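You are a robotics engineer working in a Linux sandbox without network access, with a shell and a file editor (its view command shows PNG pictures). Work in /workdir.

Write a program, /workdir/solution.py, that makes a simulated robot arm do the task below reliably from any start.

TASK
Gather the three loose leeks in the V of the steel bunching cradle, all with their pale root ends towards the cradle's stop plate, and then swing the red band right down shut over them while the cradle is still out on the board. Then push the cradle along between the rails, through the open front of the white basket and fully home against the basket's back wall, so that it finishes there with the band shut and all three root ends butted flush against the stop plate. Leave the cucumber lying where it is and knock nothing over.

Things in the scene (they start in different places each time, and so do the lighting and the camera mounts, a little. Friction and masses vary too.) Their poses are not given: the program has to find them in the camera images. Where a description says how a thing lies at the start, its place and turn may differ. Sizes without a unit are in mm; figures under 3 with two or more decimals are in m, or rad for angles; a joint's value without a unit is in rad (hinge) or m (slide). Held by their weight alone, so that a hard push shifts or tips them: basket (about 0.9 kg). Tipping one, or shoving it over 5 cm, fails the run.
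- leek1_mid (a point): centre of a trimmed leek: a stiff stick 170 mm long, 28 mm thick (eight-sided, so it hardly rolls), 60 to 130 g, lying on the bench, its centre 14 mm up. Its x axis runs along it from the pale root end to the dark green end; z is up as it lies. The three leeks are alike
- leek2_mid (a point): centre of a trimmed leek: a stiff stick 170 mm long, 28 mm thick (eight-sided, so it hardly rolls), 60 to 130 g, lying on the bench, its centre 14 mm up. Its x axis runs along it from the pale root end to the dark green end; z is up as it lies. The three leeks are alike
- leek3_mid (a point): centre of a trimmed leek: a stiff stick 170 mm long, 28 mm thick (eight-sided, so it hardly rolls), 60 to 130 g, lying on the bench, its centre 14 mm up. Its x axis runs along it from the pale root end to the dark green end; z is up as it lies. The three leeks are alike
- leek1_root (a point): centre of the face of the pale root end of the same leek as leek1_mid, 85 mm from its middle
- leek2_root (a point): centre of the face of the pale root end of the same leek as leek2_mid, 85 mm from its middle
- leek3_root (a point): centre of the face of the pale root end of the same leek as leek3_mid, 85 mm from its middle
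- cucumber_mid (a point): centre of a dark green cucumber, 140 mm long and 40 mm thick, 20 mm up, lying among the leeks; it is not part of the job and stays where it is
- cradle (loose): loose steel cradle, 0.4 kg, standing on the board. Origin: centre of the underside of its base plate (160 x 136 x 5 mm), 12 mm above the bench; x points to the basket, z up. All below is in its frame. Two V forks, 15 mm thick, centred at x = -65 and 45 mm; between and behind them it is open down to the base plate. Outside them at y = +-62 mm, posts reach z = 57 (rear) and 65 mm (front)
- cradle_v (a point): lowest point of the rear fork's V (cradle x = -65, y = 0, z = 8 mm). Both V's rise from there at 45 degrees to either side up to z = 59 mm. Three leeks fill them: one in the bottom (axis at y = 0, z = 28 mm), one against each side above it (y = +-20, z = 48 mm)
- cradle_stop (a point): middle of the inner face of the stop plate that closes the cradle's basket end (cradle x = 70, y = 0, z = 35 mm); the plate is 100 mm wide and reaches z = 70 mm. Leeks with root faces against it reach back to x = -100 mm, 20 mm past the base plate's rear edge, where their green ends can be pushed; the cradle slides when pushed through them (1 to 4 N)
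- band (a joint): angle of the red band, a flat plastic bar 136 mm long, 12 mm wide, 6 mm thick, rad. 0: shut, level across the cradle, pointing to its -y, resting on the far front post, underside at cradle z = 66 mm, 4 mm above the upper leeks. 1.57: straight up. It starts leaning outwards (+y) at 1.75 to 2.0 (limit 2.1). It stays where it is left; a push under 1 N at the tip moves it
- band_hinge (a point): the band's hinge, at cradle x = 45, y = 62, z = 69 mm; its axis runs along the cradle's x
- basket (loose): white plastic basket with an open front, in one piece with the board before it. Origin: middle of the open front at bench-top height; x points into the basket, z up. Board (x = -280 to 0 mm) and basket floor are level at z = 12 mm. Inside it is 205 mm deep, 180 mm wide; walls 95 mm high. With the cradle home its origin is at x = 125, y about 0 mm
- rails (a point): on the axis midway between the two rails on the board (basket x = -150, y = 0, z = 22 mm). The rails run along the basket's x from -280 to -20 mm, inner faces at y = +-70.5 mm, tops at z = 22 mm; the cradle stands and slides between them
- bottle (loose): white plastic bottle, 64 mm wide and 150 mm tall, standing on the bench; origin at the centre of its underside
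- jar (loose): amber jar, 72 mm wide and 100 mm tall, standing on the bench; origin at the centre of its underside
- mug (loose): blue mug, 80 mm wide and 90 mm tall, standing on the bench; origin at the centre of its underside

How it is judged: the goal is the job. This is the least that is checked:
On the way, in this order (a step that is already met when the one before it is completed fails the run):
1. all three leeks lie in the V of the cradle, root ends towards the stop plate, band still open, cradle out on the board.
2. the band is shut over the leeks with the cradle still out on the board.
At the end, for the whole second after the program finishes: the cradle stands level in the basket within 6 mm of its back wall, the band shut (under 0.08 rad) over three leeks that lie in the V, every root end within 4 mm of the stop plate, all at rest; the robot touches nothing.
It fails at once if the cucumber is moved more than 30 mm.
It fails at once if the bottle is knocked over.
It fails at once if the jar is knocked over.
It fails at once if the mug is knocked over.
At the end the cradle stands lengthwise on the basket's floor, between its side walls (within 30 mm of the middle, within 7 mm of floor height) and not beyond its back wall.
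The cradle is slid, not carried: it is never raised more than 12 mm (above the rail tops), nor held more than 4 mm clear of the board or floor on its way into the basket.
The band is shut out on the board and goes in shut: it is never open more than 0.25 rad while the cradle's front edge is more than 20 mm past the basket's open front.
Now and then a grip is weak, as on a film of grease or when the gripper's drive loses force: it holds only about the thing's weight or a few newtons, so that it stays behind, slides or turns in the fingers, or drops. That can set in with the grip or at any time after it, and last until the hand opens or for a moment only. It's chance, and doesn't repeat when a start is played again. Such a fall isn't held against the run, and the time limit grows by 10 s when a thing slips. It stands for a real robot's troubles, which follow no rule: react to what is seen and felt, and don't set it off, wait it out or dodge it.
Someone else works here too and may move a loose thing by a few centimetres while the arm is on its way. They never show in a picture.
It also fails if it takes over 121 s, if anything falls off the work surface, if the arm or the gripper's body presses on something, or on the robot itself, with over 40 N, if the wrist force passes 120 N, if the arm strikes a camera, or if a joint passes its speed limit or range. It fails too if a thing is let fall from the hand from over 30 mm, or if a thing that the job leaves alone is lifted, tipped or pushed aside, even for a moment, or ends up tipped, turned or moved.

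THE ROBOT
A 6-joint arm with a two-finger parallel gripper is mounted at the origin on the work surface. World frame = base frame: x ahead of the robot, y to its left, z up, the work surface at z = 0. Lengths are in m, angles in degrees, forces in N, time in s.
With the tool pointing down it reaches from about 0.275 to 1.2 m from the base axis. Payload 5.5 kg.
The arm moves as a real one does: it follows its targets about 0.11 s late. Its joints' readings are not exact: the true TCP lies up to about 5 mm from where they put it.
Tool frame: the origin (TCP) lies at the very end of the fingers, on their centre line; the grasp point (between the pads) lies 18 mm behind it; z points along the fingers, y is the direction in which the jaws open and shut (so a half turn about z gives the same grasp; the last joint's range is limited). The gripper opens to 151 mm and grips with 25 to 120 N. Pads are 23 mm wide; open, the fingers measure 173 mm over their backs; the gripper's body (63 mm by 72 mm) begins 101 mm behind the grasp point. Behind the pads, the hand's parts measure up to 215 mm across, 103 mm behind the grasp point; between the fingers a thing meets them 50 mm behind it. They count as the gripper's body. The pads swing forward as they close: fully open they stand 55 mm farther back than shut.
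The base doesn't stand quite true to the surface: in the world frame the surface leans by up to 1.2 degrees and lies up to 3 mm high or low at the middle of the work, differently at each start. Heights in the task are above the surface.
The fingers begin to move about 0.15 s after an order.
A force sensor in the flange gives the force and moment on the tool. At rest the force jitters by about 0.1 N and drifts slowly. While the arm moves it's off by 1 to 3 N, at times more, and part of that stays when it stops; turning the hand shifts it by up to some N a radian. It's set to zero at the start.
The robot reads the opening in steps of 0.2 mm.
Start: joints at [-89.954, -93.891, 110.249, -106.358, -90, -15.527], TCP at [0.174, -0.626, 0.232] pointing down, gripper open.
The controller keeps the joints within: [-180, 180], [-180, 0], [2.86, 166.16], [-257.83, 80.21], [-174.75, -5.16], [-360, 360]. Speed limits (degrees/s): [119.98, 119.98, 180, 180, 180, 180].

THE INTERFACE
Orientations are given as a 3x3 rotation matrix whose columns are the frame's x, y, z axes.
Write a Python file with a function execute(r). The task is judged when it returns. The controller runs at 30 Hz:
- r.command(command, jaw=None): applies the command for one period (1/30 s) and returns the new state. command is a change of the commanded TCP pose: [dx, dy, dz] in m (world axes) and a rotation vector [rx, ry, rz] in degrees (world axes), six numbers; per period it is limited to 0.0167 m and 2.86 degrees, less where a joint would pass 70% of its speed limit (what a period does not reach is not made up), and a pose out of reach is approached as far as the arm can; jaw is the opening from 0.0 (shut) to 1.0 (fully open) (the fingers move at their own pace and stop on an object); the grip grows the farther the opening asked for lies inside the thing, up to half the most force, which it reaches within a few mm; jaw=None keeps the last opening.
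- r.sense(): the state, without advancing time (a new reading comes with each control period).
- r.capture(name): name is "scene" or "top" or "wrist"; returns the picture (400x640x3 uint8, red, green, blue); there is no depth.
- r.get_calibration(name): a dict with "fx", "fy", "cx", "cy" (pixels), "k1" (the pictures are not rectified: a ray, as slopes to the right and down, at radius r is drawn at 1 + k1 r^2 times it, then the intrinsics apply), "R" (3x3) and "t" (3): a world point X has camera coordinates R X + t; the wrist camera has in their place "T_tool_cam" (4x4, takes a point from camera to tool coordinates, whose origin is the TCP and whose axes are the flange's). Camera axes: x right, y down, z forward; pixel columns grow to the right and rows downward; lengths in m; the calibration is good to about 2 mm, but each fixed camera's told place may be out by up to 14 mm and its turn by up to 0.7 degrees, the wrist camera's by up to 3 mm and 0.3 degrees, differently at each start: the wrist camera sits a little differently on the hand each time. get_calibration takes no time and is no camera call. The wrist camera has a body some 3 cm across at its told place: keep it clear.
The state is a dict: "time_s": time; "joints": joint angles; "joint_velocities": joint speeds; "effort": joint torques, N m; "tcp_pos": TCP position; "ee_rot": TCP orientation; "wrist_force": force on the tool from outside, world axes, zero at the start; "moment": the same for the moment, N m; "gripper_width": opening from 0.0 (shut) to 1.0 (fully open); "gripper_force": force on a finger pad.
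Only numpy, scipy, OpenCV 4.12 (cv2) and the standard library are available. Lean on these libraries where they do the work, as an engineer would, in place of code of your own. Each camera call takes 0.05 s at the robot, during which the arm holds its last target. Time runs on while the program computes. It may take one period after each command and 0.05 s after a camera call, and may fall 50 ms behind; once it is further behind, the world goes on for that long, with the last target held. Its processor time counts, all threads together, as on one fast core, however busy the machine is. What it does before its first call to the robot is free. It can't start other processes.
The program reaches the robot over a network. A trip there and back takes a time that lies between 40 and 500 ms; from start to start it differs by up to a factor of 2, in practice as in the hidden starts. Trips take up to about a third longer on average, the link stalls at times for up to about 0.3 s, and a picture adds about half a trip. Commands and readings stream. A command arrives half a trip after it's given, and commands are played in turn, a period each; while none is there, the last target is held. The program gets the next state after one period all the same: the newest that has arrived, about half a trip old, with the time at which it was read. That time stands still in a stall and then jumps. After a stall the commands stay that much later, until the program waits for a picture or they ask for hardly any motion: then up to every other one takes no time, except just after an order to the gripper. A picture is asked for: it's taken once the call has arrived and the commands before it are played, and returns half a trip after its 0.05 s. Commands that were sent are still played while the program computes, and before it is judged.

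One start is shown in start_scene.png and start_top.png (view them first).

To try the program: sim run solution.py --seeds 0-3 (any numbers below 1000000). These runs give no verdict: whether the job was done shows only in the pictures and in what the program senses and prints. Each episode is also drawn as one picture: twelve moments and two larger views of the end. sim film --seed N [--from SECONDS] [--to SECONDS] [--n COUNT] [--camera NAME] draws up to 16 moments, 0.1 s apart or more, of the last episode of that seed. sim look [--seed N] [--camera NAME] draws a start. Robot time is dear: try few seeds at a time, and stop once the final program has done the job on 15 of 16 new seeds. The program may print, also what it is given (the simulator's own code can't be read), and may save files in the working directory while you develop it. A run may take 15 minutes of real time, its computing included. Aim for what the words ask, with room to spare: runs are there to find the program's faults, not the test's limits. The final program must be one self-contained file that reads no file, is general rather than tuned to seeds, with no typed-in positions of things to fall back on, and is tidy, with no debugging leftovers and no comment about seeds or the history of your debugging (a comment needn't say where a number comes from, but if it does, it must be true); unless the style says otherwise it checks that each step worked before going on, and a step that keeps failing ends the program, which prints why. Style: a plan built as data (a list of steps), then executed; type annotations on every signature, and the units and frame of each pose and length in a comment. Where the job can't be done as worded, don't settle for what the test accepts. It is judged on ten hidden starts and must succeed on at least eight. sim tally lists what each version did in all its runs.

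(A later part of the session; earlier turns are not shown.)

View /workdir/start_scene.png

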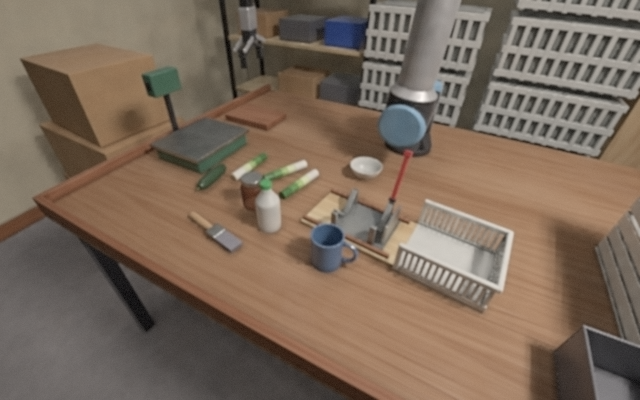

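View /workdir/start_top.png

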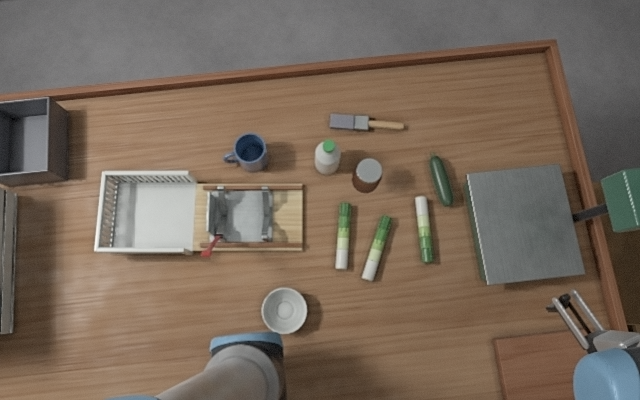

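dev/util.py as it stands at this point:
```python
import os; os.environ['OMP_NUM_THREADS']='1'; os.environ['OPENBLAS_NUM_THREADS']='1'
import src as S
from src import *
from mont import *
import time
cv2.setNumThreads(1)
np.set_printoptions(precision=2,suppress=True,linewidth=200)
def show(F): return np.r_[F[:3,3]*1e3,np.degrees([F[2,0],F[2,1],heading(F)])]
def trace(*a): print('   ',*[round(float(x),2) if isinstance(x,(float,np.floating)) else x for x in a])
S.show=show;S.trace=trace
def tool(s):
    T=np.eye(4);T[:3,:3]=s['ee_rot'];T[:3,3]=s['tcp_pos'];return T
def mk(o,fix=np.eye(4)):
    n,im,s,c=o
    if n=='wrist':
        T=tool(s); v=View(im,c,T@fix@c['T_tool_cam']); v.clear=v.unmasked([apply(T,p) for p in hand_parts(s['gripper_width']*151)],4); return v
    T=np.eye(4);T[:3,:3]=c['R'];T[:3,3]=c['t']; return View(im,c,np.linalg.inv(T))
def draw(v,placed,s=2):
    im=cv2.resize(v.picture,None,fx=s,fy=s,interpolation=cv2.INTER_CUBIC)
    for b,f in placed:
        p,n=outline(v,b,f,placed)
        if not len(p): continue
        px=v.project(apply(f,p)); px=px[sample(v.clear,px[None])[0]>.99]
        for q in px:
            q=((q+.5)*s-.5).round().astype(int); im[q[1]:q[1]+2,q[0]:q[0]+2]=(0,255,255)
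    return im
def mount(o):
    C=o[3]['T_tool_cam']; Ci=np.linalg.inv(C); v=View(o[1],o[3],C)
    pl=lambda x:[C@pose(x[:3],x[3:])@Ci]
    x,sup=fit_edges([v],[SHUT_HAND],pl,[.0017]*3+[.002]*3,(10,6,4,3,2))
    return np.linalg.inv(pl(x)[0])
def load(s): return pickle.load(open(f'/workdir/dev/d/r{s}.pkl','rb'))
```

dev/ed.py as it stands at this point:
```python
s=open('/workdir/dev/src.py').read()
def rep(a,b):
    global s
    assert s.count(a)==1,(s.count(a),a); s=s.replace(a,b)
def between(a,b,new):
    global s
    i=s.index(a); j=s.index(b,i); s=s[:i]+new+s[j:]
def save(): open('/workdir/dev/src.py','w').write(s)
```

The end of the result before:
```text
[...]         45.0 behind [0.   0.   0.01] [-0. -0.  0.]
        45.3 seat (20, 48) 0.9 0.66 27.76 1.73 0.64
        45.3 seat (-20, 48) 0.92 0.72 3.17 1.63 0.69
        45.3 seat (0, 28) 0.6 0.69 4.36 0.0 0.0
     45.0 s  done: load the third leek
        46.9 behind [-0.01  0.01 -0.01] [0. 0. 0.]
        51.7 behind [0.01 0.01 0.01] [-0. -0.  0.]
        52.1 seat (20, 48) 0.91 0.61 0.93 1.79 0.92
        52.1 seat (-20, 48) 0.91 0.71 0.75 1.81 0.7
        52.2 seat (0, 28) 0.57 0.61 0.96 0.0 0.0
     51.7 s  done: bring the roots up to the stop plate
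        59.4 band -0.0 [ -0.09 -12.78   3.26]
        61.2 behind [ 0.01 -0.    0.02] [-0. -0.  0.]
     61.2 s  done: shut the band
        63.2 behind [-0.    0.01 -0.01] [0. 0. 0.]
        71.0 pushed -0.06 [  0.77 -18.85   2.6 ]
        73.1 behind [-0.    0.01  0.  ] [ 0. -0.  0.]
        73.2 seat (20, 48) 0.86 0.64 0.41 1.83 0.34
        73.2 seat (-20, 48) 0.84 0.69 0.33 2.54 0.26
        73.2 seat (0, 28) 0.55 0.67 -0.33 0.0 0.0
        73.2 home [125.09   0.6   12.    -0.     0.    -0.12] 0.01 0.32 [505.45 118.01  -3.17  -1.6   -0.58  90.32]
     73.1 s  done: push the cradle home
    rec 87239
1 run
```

```bash
cd /workdir && sim film --seed 20 --from 44 --to 74 --n 12; ls -t *.png dev/*.png | head
```

```text
picture: /workdir/pics/part_1_20.png
m.png
start_scene.png
start_top.png
ls: cannot access 'dev/*.png': No such file or directory
```

View /workdir/pics/part_1_20.png

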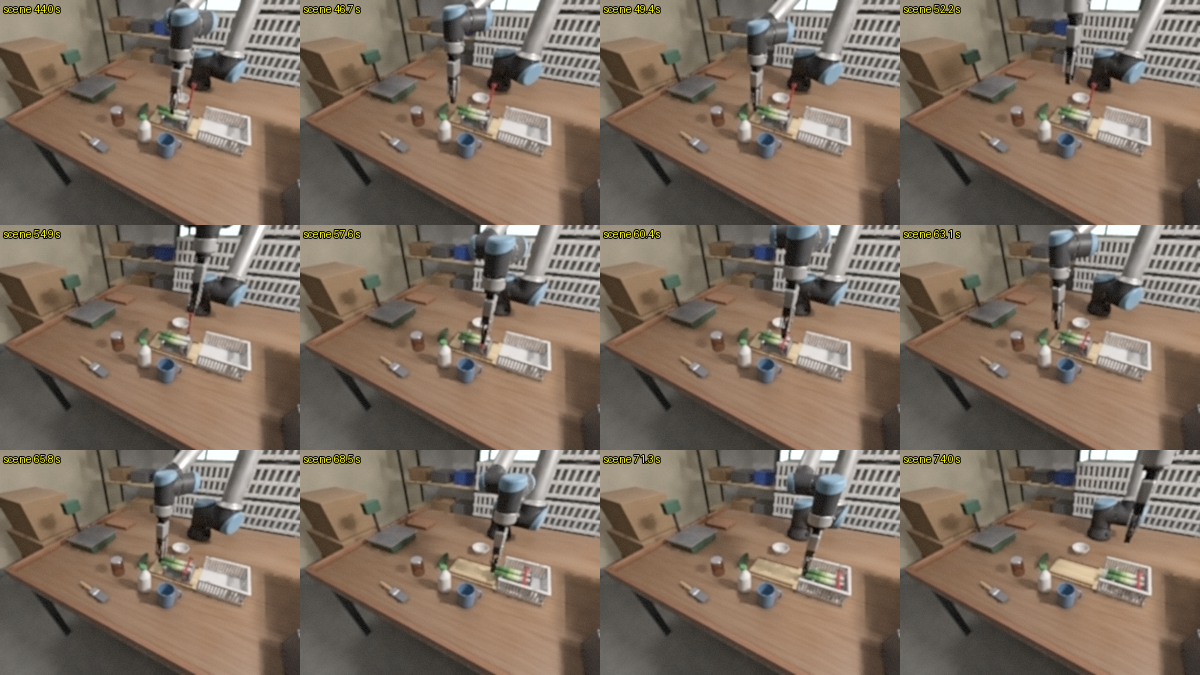

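```bash
cd /workdir/dev && grep -o "upsets: .*" all.txt | sort | uniq -c | sort -rn | head -50; python3 - <<'E'
import re,pickle,numpy as np,os
txt=open('all.txt').read()
last={}
for m in re.finditer(r'seed (\d+): ran[^\n]*\n([^\n]*)\n(.*?)(?=\nseed |\Z)',txt,re.S):
    last[m.group(1)]=(m.group(2),m.group(3))
for s,(pk,body) in last.items():
    m=re.search(r"(\w+) was moved (\d+) mm at ([\d.]+) s",pk)
    if not m or not os.path.exists(f'd/r{s}.pkl'): continue
    t=float(m.group(3)); caps,log=pickle.load(open(f'd/r{s}.pkl','rb'))
    ts=np.array([l[2]['time_s'] for l in log]); i=np.searchsorted(ts,t)
    p=log[i][2]['tcp_pos']
    # next grasp position
    j=next(k for k in range(i,len(log)) if log[k][1] is not None and abs(log[k][1]*151-24)<.01)
    g=log[j][2]['tcp_pos']
    print(s,m.groups(),'tcp',np.round(p,3),'dist to next grasp',round(np.linalg.norm(p-g),3),'xy',round(np.linalg.norm((p-g)[:2]),3),'dt',round(ts[j]-t,1))
E
```

```text
      2 upsets: ['leek1 was moved 26 mm at 8.4 s']
      1 upsets: ['leek1 was moved 35 mm at 8.7 s']
      1 upsets: ['leek1 was moved 35 mm at 10.4 s']
      1 upsets: ['leek1 was moved 32 mm at 9.7 s']
      1 upsets: ['leek1 was moved 32 mm at 2.6 s']
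      1 upsets: ['leek1 was moved 27 mm at 9.3 s']
      1 upsets: ['leek1 was moved 25 mm at 3.2 s']
      1 upsets: ['leek1 was moved 22 mm at 22.3 s']
      1 upsets: ['leek1 was moved 20 mm at 9.7 s']
      1 upsets: ['leek1 was moved 20 mm at 10.6 s']
      1 upsets: ['leek1 was moved 19 mm at 9.8 s']
      1 upsets: ['leek1 was moved 19 mm at 9.3 s']
      1 upsets: ['leek1 was moved 16 mm at 8.6 s']
2 ('leek1', '19', '9.8') tcp [ 0.466 -0.291  0.164] dist to next grasp 0.141 xy 0.002 dt 1.6
3 ('leek1', '25', '3.2') tcp [ 0.34  -0.345  0.238] dist to next grasp 0.283 xy 0.187 dt 7.6
8 ('leek1', '16', '8.6') tcp [ 0.562 -0.206  0.187] dist to next grasp 0.162 xy 0.015 dt 4.6
9 ('leek1', '22', '22.3') tcp [ 0.538 -0.416  0.173] dist to next grasp 0.144 xy 0.027 dt 5.0
13 ('leek1', '32', '9.7') tcp [ 0.524 -0.183  0.128] dist to next grasp 0.098 xy 0.002 dt 1.5
18 ('leek1', '35', '8.7') tcp [ 0.46  -0.236  0.191] dist to next grasp 0.171 xy 0.009 dt 1.7
16 ('leek1', '20', '10.6') tcp [ 0.551 -0.298  0.155] dist to next grasp 0.119 xy 0.002 dt 1.7
20 ('leek1', '26', '8.4') tcp [ 0.531 -0.25   0.252] dist to next grasp 0.239 xy 0.097 dt 4.1
23 ('leek1', '27', '9.3') tcp [ 0.558 -0.227  0.171] dist to next grasp 0.142 xy 0.002 dt 1.6
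24 ('leek1', '35', '10.4') tcp [ 0.43  -0.245  0.115] dist to next grasp 0.09 xy 0.002 dt 1.5
27 ('leek1', '32', '2.6') tcp [ 0.334 -0.336  0.238] dist to next grasp 0.338 xy 0.271 dt 9.2
```

```bash
cd /workdir/dev && cat > build.py <<'E'
import re
s=open('/workdir/dev/src.py').read()
s=''.join(l for l in s.splitlines(True) if not re.match(r'\s*trace\(',l))
assert 'trace' not in s and 'show(' not in s
open('/workdir/solution.py','w').write(s)
E
python3 build.py; python3 -m pyflakes ../solution.py 2>&1 | head; awk 'length>120{print FILENAME": "FNR": "length}' ../solution.py; python3 - <<'E'
import ast,re
src=open('/workdir/solution.py').read(); t=ast.parse(src)
for n in ast.walk(t):
    if isinstance(n,ast.FunctionDef):
        a=n.args
        for x in a.args+a.kwonlyargs+([a.vararg] if a.vararg else []):
            if x.annotation is None and x.arg!='self': print('noann',n.name,x.arg)
        if n.returns is None: print('noret',n.name)
        if not ast.get_docstring(n): print('nodoc',n.name,n.lineno)
        st={x.id for x in ast.walk(n) if isinstance(x,ast.Name) and isinstance(x.ctx,ast.Store)}|{x.arg for x in a.args}
        ld={x.id for x in ast.walk(n) if isinstance(x,ast.Name) and isinstance(x.ctx,ast.Load)}
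        if st-ld-{'_','self'}: print('unused',n.name,st-ld-{'_'})
        if n.end_lineno-n.lineno>40: print('long',n.name,n.end_lineno-n.lineno)
names=set(re.findall(r'^(?:def |class )?([A-Za-z_]\w+)',src,re.M))|set(re.findall(r'def (\w+)',src))
for nme in names:
    if len(re.findall(r'\b'+nme+r'\b',src))==1: print('once',nme)
E
```

```bash
cd /workdir && sed -n '555,$p' solution.py | sed -n '130,480p'
```

```text
../solution.py: 761: 121
../solution.py: 912: 121
nodoc __init__ 89
nodoc __init__ 195
nodoc seen 365
nodoc place 400
nodoc place 416
nodoc place 492
nodoc __init__ 571
nodoc sensed_pose 596
nodoc wait 607
nodoc grasps 892
nodoc merit 910
nodoc tool_for 1045
nodoc lost 1048
nodoc misses 318
nodoc costs 323
nodoc rank 742
once execute
once Conventions
```

```text
GRIP_OPENING = 24.0  # mm ordered to hold a leek
RELEASE_OPENING = 34.0  # mm
LOOK_OPENING = 43.0  # mm
WIDE_OPENING = 100.0  # mm: the fingers then hide nothing beside a leek
PUSH_OPENING = 7.0  # mm: each finger then meets the bottom leek and an upper one
PUSH_FROM = -111.5  # mm, cradle x of the TCP when it touches leeks that are flush with the stop plate
PUSH_HEIGHT = 33.0  # mm, cradle z of the TCP: on the bottom leek's end, yet above a cucumber beside the board
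LONGEST_GAP = 32.0  # mm from a root to the stop plate: any more, and the leek is off the front fork
BANDING_GAP = 8.0  # mm from a root to the stop plate: up to this, the final push closes it
BAND_FEELS_SHUT = 0.05  # rad
BAND_LOOKS_SHUT = 0.15  # rad
CLEAR_HEIGHT = 0.245  # m above the bench: over the open band
CARRY_HEIGHT = 0.175  # m above the bench: over the bottle


def in_v(y: float, z: float, gap: float) -> Array:
    """Pose (cradle frame) of a leek with its axis at y, z and its root `gap` from the stop plate (all mm)."""
    return at_mm(-15 - gap, y, z) @ HALF_TURN


def root_gap(leek: Array) -> float:
    """Distance (mm) from the root of a leek (pose in the cradle frame) to the stop plate."""
    return float(70 - apply(leek, LEEK_ENDS)[0, 0] / MM)


@dataclass
class Job:
    """The arm and what is known of the scene."""
    arm: Arm
    basket: Array = field(default_factory=pose)
    cradle: Array = field(default_factory=pose)
    band: float = 1.9  # rad
    basket_measured: bool = False  # since the cradle last turned up somewhere else
    loose: list[Array] = field(default_factory=list)  # rough poses of the leeks still to be loaded
    seated: dict[Seat, Array] = field(default_factory=dict)  # leek poses, cradle frame
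    free_place: Array | None = None  # m, world: bare bench where a leek can be laid down to grip it anew
    laid_down: int = 0  # leeks laid there so far

    @property
    def slack(self) -> float:
        """The longest distance (mm) from a seated leek's root to the stop plate."""
        return max([0.0, *map(root_gap, self.seated.values())])

    def over_cradle(self, x: float, y: float, z: float) -> Array:
        """Tool pose at a point (mm, cradle frame), pointing down with the camera towards the basket."""
        return self.cradle @ at_mm(x, y, z) @ TOOL_DOWN

    def above(self, tool: Array, height: float) -> Array:
        """A tool pose moved straight up or down to a height (m) above the bench."""
        return pose((0, 0, height_on(self.basket, tool[:3, 3]) + height - tool[2, 3])) @ tool

    def near_board(self, leek: Array) -> bool:
        """Whether any part of a leek lies over the board or the basket."""
        axis = apply(within(self.basket, leek), LEEK_AXIS)
        return bool(((np.abs(axis[:, 1]) < 0.105) & (axis[:, 0] > -0.285) & (axis[:, 0] < 0.22)).any())

    def note_loose(self, leeks: Sequence[Array]) -> None:
        """Queue the loose leeks: those lying on the board first, topmost first, then the nearest."""
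        def rank(leek: Array) -> float:
            local = within(self.basket, leek)[:3, 3]
            return float(-1 - local[2] if self.near_board(leek) else np.linalg.norm(leek[:2, 3] - self.cradle[:2, 3]))

        self.loose = sorted(leeks, key=rank)

    def load(self) -> list[Placed]:
        """The band and the seated leeks, with poses in the cradle frame."""
        return [(BAND, band_pose(np.eye(4), self.band)), *((LEEK, leek) for leek in self.seated.values())]

    def station(self) -> list[Placed]:
        """The basket, the cradle and all it carries."""
        carried = [(body, self.cradle @ frame) for body, frame in self.load()]
        return [(BASKET, self.basket), (CRADLE, self.cradle), *carried]


def track_station(job: Job, view: View, held: Sequence[Placed] = (), basket_in_view: bool = False) -> bool:
    """Measure the cradle again, even if it was moved by some cm; returns whether it was."""
    before = job.cradle
    cradle = snap_to_wood(view, CRADLE, before, grid(span(0.05, 0.005), span(0.04, 0.005), span(8 * DEG, 2 * DEG)), held)
    cradle = snap_to_wood(view, CRADLE, cradle, grid(span(0.008, 0.001), span(0.005, 0.001), span(2 * DEG, DEG)),
                          held, probe=2.0)
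    basket = cradle @ at_mm(-within(job.basket, before)[0, 3] / MM, 0, -12)
    if basket_in_view:
        basket = snap_to_wood(view, TRAY, basket, grid(span(0.06, 0.001), [0], [0]), probe=2.0)
    fits = [locate_station([view], *guess, job.load(), held) for guess in ((job.basket, before), (basket, cradle))]
    basket, cradle, support = max(fits, key=lambda fit: fit[2])
    if support < 0.4:
        raise StepFailed(f"the cradle's outline does not match the picture ({support:.0%})")
    moved = bool(np.linalg.norm(cradle[:2, 3] - before[:2, 3]) > 6 * MM)
    job.basket, job.cradle = basket, cradle
    job.basket_measured = basket_in_view or (job.basket_measured and not moved)
    return moved


def find_seated(job: Job, view: View) -> None:
    """Work out from a picture which seats hold a leek, the upper ones first since they hide the bottom one."""
    seated: dict[Seat, Array] = {}
    for seat in (*SEATS[1:], SEATS[0]):
        others = [(BAND, band_pose(job.cradle, job.band)), *((LEEK, job.cradle @ leek) for leek in seated.values())]
        implied = seat is SEATS[0] and bool(seated)  # an upper leek can only lie on a bottom one
        clear = view.unmasked(corners_of(others), 1)
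        guess, score = best_leek(view, clear, [job.cradle @ in_v(*seat.rest, 14)], grid(span(0.02, 0.001), [0], [0]))
        if score < LEEK_SEEN and not implied:
            continue
        spread = np.array([3 * MM, 2 * MM, 3 * MM, 0.3 * DEG, DEG])
        if len(seated) == 2:  # it shows only through a slit
            spread[1:] /= 100
        leek, support = locate_leek([view], guess, spread, [*others, (CRADLE, job.cradle)], (5, 3, 2))
        leek = within(job.cradle, leek)
        across, up = np.abs(apply(leek, LEEK_ENDS)[:, 1:] / MM - seat.rest).max(0)  # mm
        if support > (0.3 if score > 0.75 else 0.45) and across < 5 and up < 5.5 and -4 < root_gap(leek) < LONGEST_GAP:
            seated[seat] = leek
        elif implied:
            seated[seat] = job.seated.get(seat, in_v(*seat.rest, 0))
    job.seated = seated


# ---------------------------------------------------------------- steps: getting ready


def take_overview(job: Job) -> None:
    """Find the basket, the cradle, the leeks and a bare patch of bench roughly."""
    view = job.arm.look_from_above()
    job.basket, job.cradle = spot_station(view)
    job.note_loose(spot_leeks(view, job.basket))
    if not job.loose:
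        raise StepFailed("no leek is in sight")
    job.free_place = spot_free_place(view, np.mean([leek[:3, 3] for leek in job.loose], axis=0))


def calibrate_wrist_camera(job: Job) -> None:
    """Correct the wrist camera's told mount by how it sees the fully open fingers."""
    arm = job.arm
    mount, support = locate_mount(arm.look().picture, arm.robot.get_calibration("wrist"))
    if support < 0.45 or np.linalg.norm((mount - arm.mount)[:3, 3]) > 7 * MM:
        raise StepFailed("the fingers do not look as expected in the wrist camera")
    arm.mount = mount


def look_from(job: Job, tool: Array) -> View:
    """Rise, go to a viewpoint above a tool pose, and look with the fingers apart."""
    arm = job.arm
    if not holds_leek(arm):
        arm.jaw = LOOK_OPENING
    arm.move(job.above(arm.tool, max(arm.tool[2, 3], 0.16)), job.above(tool, CLEAR_HEIGHT))
    return arm.look()


def look_at_mouth(job: Job) -> View:
    """Measure the basket and the cradle from where the basket's mouth is in view."""
    view = look_from(job, job.basket @ at_mm(-110, 0, 0) @ TOOL_DOWN)
    track_station(job, view, basket_in_view=True)
    return view


def look_at_v(job: Job) -> View:
    """Look from where the whole length of the V is in view."""
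    return look_from(job, job.over_cradle(-52, 0, 0))


def survey_station(job: Job) -> None:
    """Measure the basket and the cradle, height and lean included, from two viewpoints."""
    for _ in range(3):
        views = [look_at_mouth(job)]
        job.basket, job.cradle, _ = locate_station(views, job.basket, job.cradle, level=True)
        views.append(look_from(job, job.over_cradle(-70, 0, 0)))
        if not track_station(job, views[1]):
            job.band = band_angle(views[1], job.cradle)
            job.basket, job.cradle, _ = locate_station(views, job.basket, job.cradle, job.load(), level=True)
            return
    raise StepFailed("the cradle does not stay in one place")


# ---------------------------------------------------------------- steps: loading a leek


@dataclass(frozen=True)
class Grasp:
    """How to take a leek. Lengths are in mm, in the leek's frame turned by `roll` (rad) about its axis."""
    roll: float
    along: float  # this and the next two place the TCP
    across: float
    below: float
    opening: float
    room: float  # between the hand and the nearest thing, the leek included

    def tool(self, leek: Array) -> Array:
        """The tool pose for a leek's pose; the camera is on the root's side."""
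        return leek @ pose(turn=(self.roll, 0, 0)) @ at_mm(self.along, self.across, -self.below) @ HALF_TURN @ TOOL_DOWN

    @property
    def in_hand(self) -> Array:
        """The leek's pose in the tool frame once the fingers have centred and squared it."""
        return np.linalg.inv(at_mm(self.along, 0, -self.below) @ HALF_TURN @ TOOL_DOWN)

    @property
    def fits_cradle(self) -> bool:
        """Whether the leek is held well, and so that the fingers will pass between the forks."""
        return -33 <= self.along <= 22 and self.below > 3


def plan_grasp(leek: Array, clutter: Array, solids: Sequence[Placed]) -> Grasp:
    """The grasp that leaves the hand most room while staying near the leek's middle.

    `clutter` are the tops (m, world) of things to keep clear of, `solids` modelled ones.
    """
    near = [(solid, np.linalg.inv(frame)) for body, frame in solids for solid in body
            if solid.distance(apply(within(frame, leek), LEEK_AXIS)).min() < 0.07]

    def grasps(alongs: Array, roll: float, below: float, opening: float) -> list[Grasp]:
        frame = leek @ pose(turn=(roll, 0, 0))
        tops = apply(np.linalg.inv(frame), clutter) / MM
        tops = tops[(np.abs(tops[:, :2]) < (110, 70)).all(1)]
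        spots = grid(alongs, span(4, 2), [0])  # mm, in `frame`
        x, y = (np.abs(tops[:, axis] - spots[:, axis, None]) for axis in (0, 1))
        half, tip = opening / 2, tip_setback(opening) - below
        room = half - 14 - np.abs(spots[:, 1])
        for depth, outer, bottom in ((11.5, half + 11, tip), (19, half + 34, tip + 44)):  # fingers, links
            beyond = np.stack([x - depth, np.maximum(half - y, y - outer)])
            sideways = np.hypot(*beyond.clip(min=0)) + np.maximum(x - depth, y - outer).clip(max=0) * (y > half)
            room = np.minimum(room, np.maximum(sideways, bottom - tops[:, 2]).min(1, initial=np.inf))
        probes = np.vstack([(FINGER_PROBES + (0, half, tip)) * (1, side, 1) for side in SIDES])
        hand = scatter(frame, spots * MM, probes * MM)
        for solid, inverse in near:
            room = np.minimum(room, solid.distance(apply(inverse, hand)).min(1) / MM)
        return [Grasp(roll, along, across, below, opening, free) for (along, across, _), free in zip(spots, room)]

    def merit(grasp: Grasp) -> float:
        return (min(grasp.room, 7) - 0.03 * abs(grasp.along) - 0.05 * abs(grasp.across) - 2 * abs(grasp.roll)
                - 0.3 * (GRIP_BELOW_AXIS - grasp.below) - (0 if grasp.fits_cradle else 1) + 2 * min(grasp.room - 1.5, 0))

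    usual = grid([0], [GRIP_BELOW_AXIS], (34, 37, 40, 43))
    best = max((grasp for way in usual for grasp in grasps(np.arange(-33, 22, 3), *way)), key=merit)
    for way in grid(np.array([0, 12, -12, 25, -25]) * DEG, (GRIP_BELOW_AXIS, 4.5, 1.5), (39, 34)):
        if best.fits_cradle and best.room >= 4:
            break
        best = max([best, *grasps(span(72, 6), *way)], key=merit)
    return best


@dataclass(frozen=True)
class Sighting:
    """A leek as measured from above."""
    views: list[View]
    leek: Array  # pose
    aloft: bool  # it lies on something other than the bench, and perhaps at a slant
    grasp: Grasp


def study_leek(job: Job, hint: Array) -> Sighting:
    """Look from above at the leek near a rough pose, and plan its grasp."""
    arm = job.arm
    arm.move(job.above(arm.tool, CLEAR_HEIGHT))
    arm.jaw = WIDE_OPENING
    on_bench = within(job.basket, hint)
    level = slid(job.basket, (*on_bench[:2, 3], heading(on_bench)))
    hover = job.above(level @ at_mm(35, 0, 0) @ HALF_TURN @ TOOL_DOWN, CLEAR_HEIGHT)
    arm.move(hover)
    views = [arm.look()]
    carried = job.station()[2:]
    leeks = spot_leeks(views[0], job.basket, carried, aloft=job.near_board(hint))
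    if not leeks:
        raise StepFailed("no leek lies where one was expected")
    leeks.sort(key=lambda leek: np.linalg.norm((apply(leek, LEEK_ENDS) - apply(hint, LEEK_ENDS))[:, :2], axis=1).sum())
    leek, support = locate_leek(views, leeks[0], (5 * MM, 4 * MM, 12 * MM, 0.01 * DEG, 3 * DEG), carried)
    aloft = bool(within(job.basket, leek)[2, 3] > 21 * MM or job.near_board(leek) or support < 0.6)
    if aloft:
        arm.move(hover @ at_mm(0, 80, 0))
        views.append(arm.look())
        leek, support = triangulate_leek(views, leek, job.station())
    if support < 0.4:
        raise StepFailed("the leek's outline does not match the picture")
    solids = job.station() + [(LEEK, other) for other in leeks[1:] if job.near_board(other)]
    clutter = clutter_points(views[0], job.basket, [(LEEK, leek), *solids])
    grasp = plan_grasp(leek, clutter, [*solids, (BENCH, job.basket if aloft else leek @ at_mm(0, 0, -14))])
    return Sighting(views, leek, aloft, grasp)


def confirm_leek(job: Job, sighting: Sighting, close: View) -> Array | None:
    """The leek's final pose with the help of a close picture, or None if it is no longer where it was seen."""
    nudges = grid(span(0.012, 0.002), span(0.012, 0.002), [0])
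    leek, score = best_leek(close, close.clear, [sighting.leek], nudges)
    leek, support = locate_leek([close], leek, (4 * MM, 3 * MM, 3 * MM, 0.01 * DEG, 2 * DEG), job.station())
    if score < LEEK_SEEN or support < 0.4 or np.abs(within(sighting.leek, leek)[:2, 3]).max() > 5 * MM:
        return None
    pitch = 3 * DEG if sighting.aloft else 0.01 * DEG
    leek, _ = locate_leek([*sighting.views, close], leek, (2 * MM, 2 * MM, 3 * MM, pitch, DEG), job.station(), (3, 2))
    return locate_leek([close], leek, (2 * MM, 2 * MM, 0.01 * MM, 0.01 * DEG, DEG), job.station(), (2,))[0]


def holds_leek(arm: Arm) -> bool:
    """Whether something keeps the gripping fingers from reaching the opening ordered."""
    return arm.jaw == GRIP_OPENING and (arm.state["gripper_force"] > 0.5 or arm.opening > GRIP_OPENING + 0.7)


def pick_leek(job: Job, hint: Array) -> Grasp:
    """Take the leek near a rough pose and lift it."""
    arm = job.arm
    for _ in range(4):
        sighting = study_leek(job, hint)
        hint, grasp = sighting.leek, sighting.grasp
        if grasp.room < (-1.5 if sighting.aloft else 0):  # other leeks give way a little
            job.loose.append(hint)
            raise StepFailed("there is no room for the fingers beside the leek")
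        arm.jaw = grasp.opening
        ready = grasp.tool(hint) @ at_mm(0, 0, -42)
        arm.move(job.above(ready, CLEAR_HEIGHT if sighting.aloft else CARRY_HEIGHT))
        arm.settle_fingers()
        arm.move(ready)
        leek = confirm_leek(job, sighting, arm.look())
        if leek is None:
            print("The leek has moved; looking again.")
            continue
        tool = grasp.tool(leek)
        speed = 0.08 if grasp.room > 3 and not sighting.aloft else 0.012
        arm.move(tool @ at_mm(0, 0, -30), speed=0.08)
        if not arm.move(tool, speed=speed, until=arm.feels(8)):
            arm.move(tool @ at_mm(0, 0, -42), speed=0.2)
            job.loose.append(hint)
            raise StepFailed("the fingers met something on the way down")
        arm.wait(0.1)
        arm.jaw = GRIP_OPENING
        arm.wait(0.45)
        if abs(leek[2, 0]) > 0.1:  # a slanting leek's low end may be under a fork: draw it out first
            arm.move(pose(np.sign(leek[2, 0]) * 25 * MM * leek[:3, 0] + (0, 0, 4 * MM)) @ tool, speed=0.05)
        height = CLEAR_HEIGHT if sighting.aloft else CARRY_HEIGHT
        arm.move(job.above(arm.tool, height), speed=0.15 if sighting.aloft else 0.3)
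        if holds_leek(arm):
            return grasp
        if job.near_board(leek):
            raise StepFailed("the leek slipped out of the hand")
        print("The leek stayed behind; trying again.")
    raise StepFailed("the leek could not be picked up")


def measure_in_hand(arm: Arm, view: View, expected: Array) -> Array:
    """The held leek's pose in the tool frame, given where it should be."""
    if not holds_leek(arm):
        raise StepFailed("the leek slipped out of the hand")
    tool = arm.sensed_pose()
    pads = tool @ at_mm(0, 0, -GRIP_BELOW_AXIS)
    swings = [pads @ pose(turn=(0, side * swing, 0)) @ within(pads, tool @ expected)
              for side in SIDES for swing in np.arange(12, 61, 6) * DEG]
    moves = grid(span(0.02, 0.002), [0], [0])
    straight, score = best_leek(view, view.clear, [tool @ expected], moves)
    swung, swung_score = best_leek(view, view.clear, swings, moves)
    spread = np.array([4 * MM, 1 * MM, 3 * MM, 5 * DEG, 0.7 * DEG])
    leek, support = locate_leek([view], swung if swung_score > score + 0.06 else straight, spread, (), (7, 5, 3, 2))
    swing = abs(np.arcsin(within(tool, leek)[2, 0]))
    if swing > 15 * DEG:
        raise StepFailed("the leek has turned in the fingers")
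    if swing < 3.5 * DEG:  # less than one picture can tell
```

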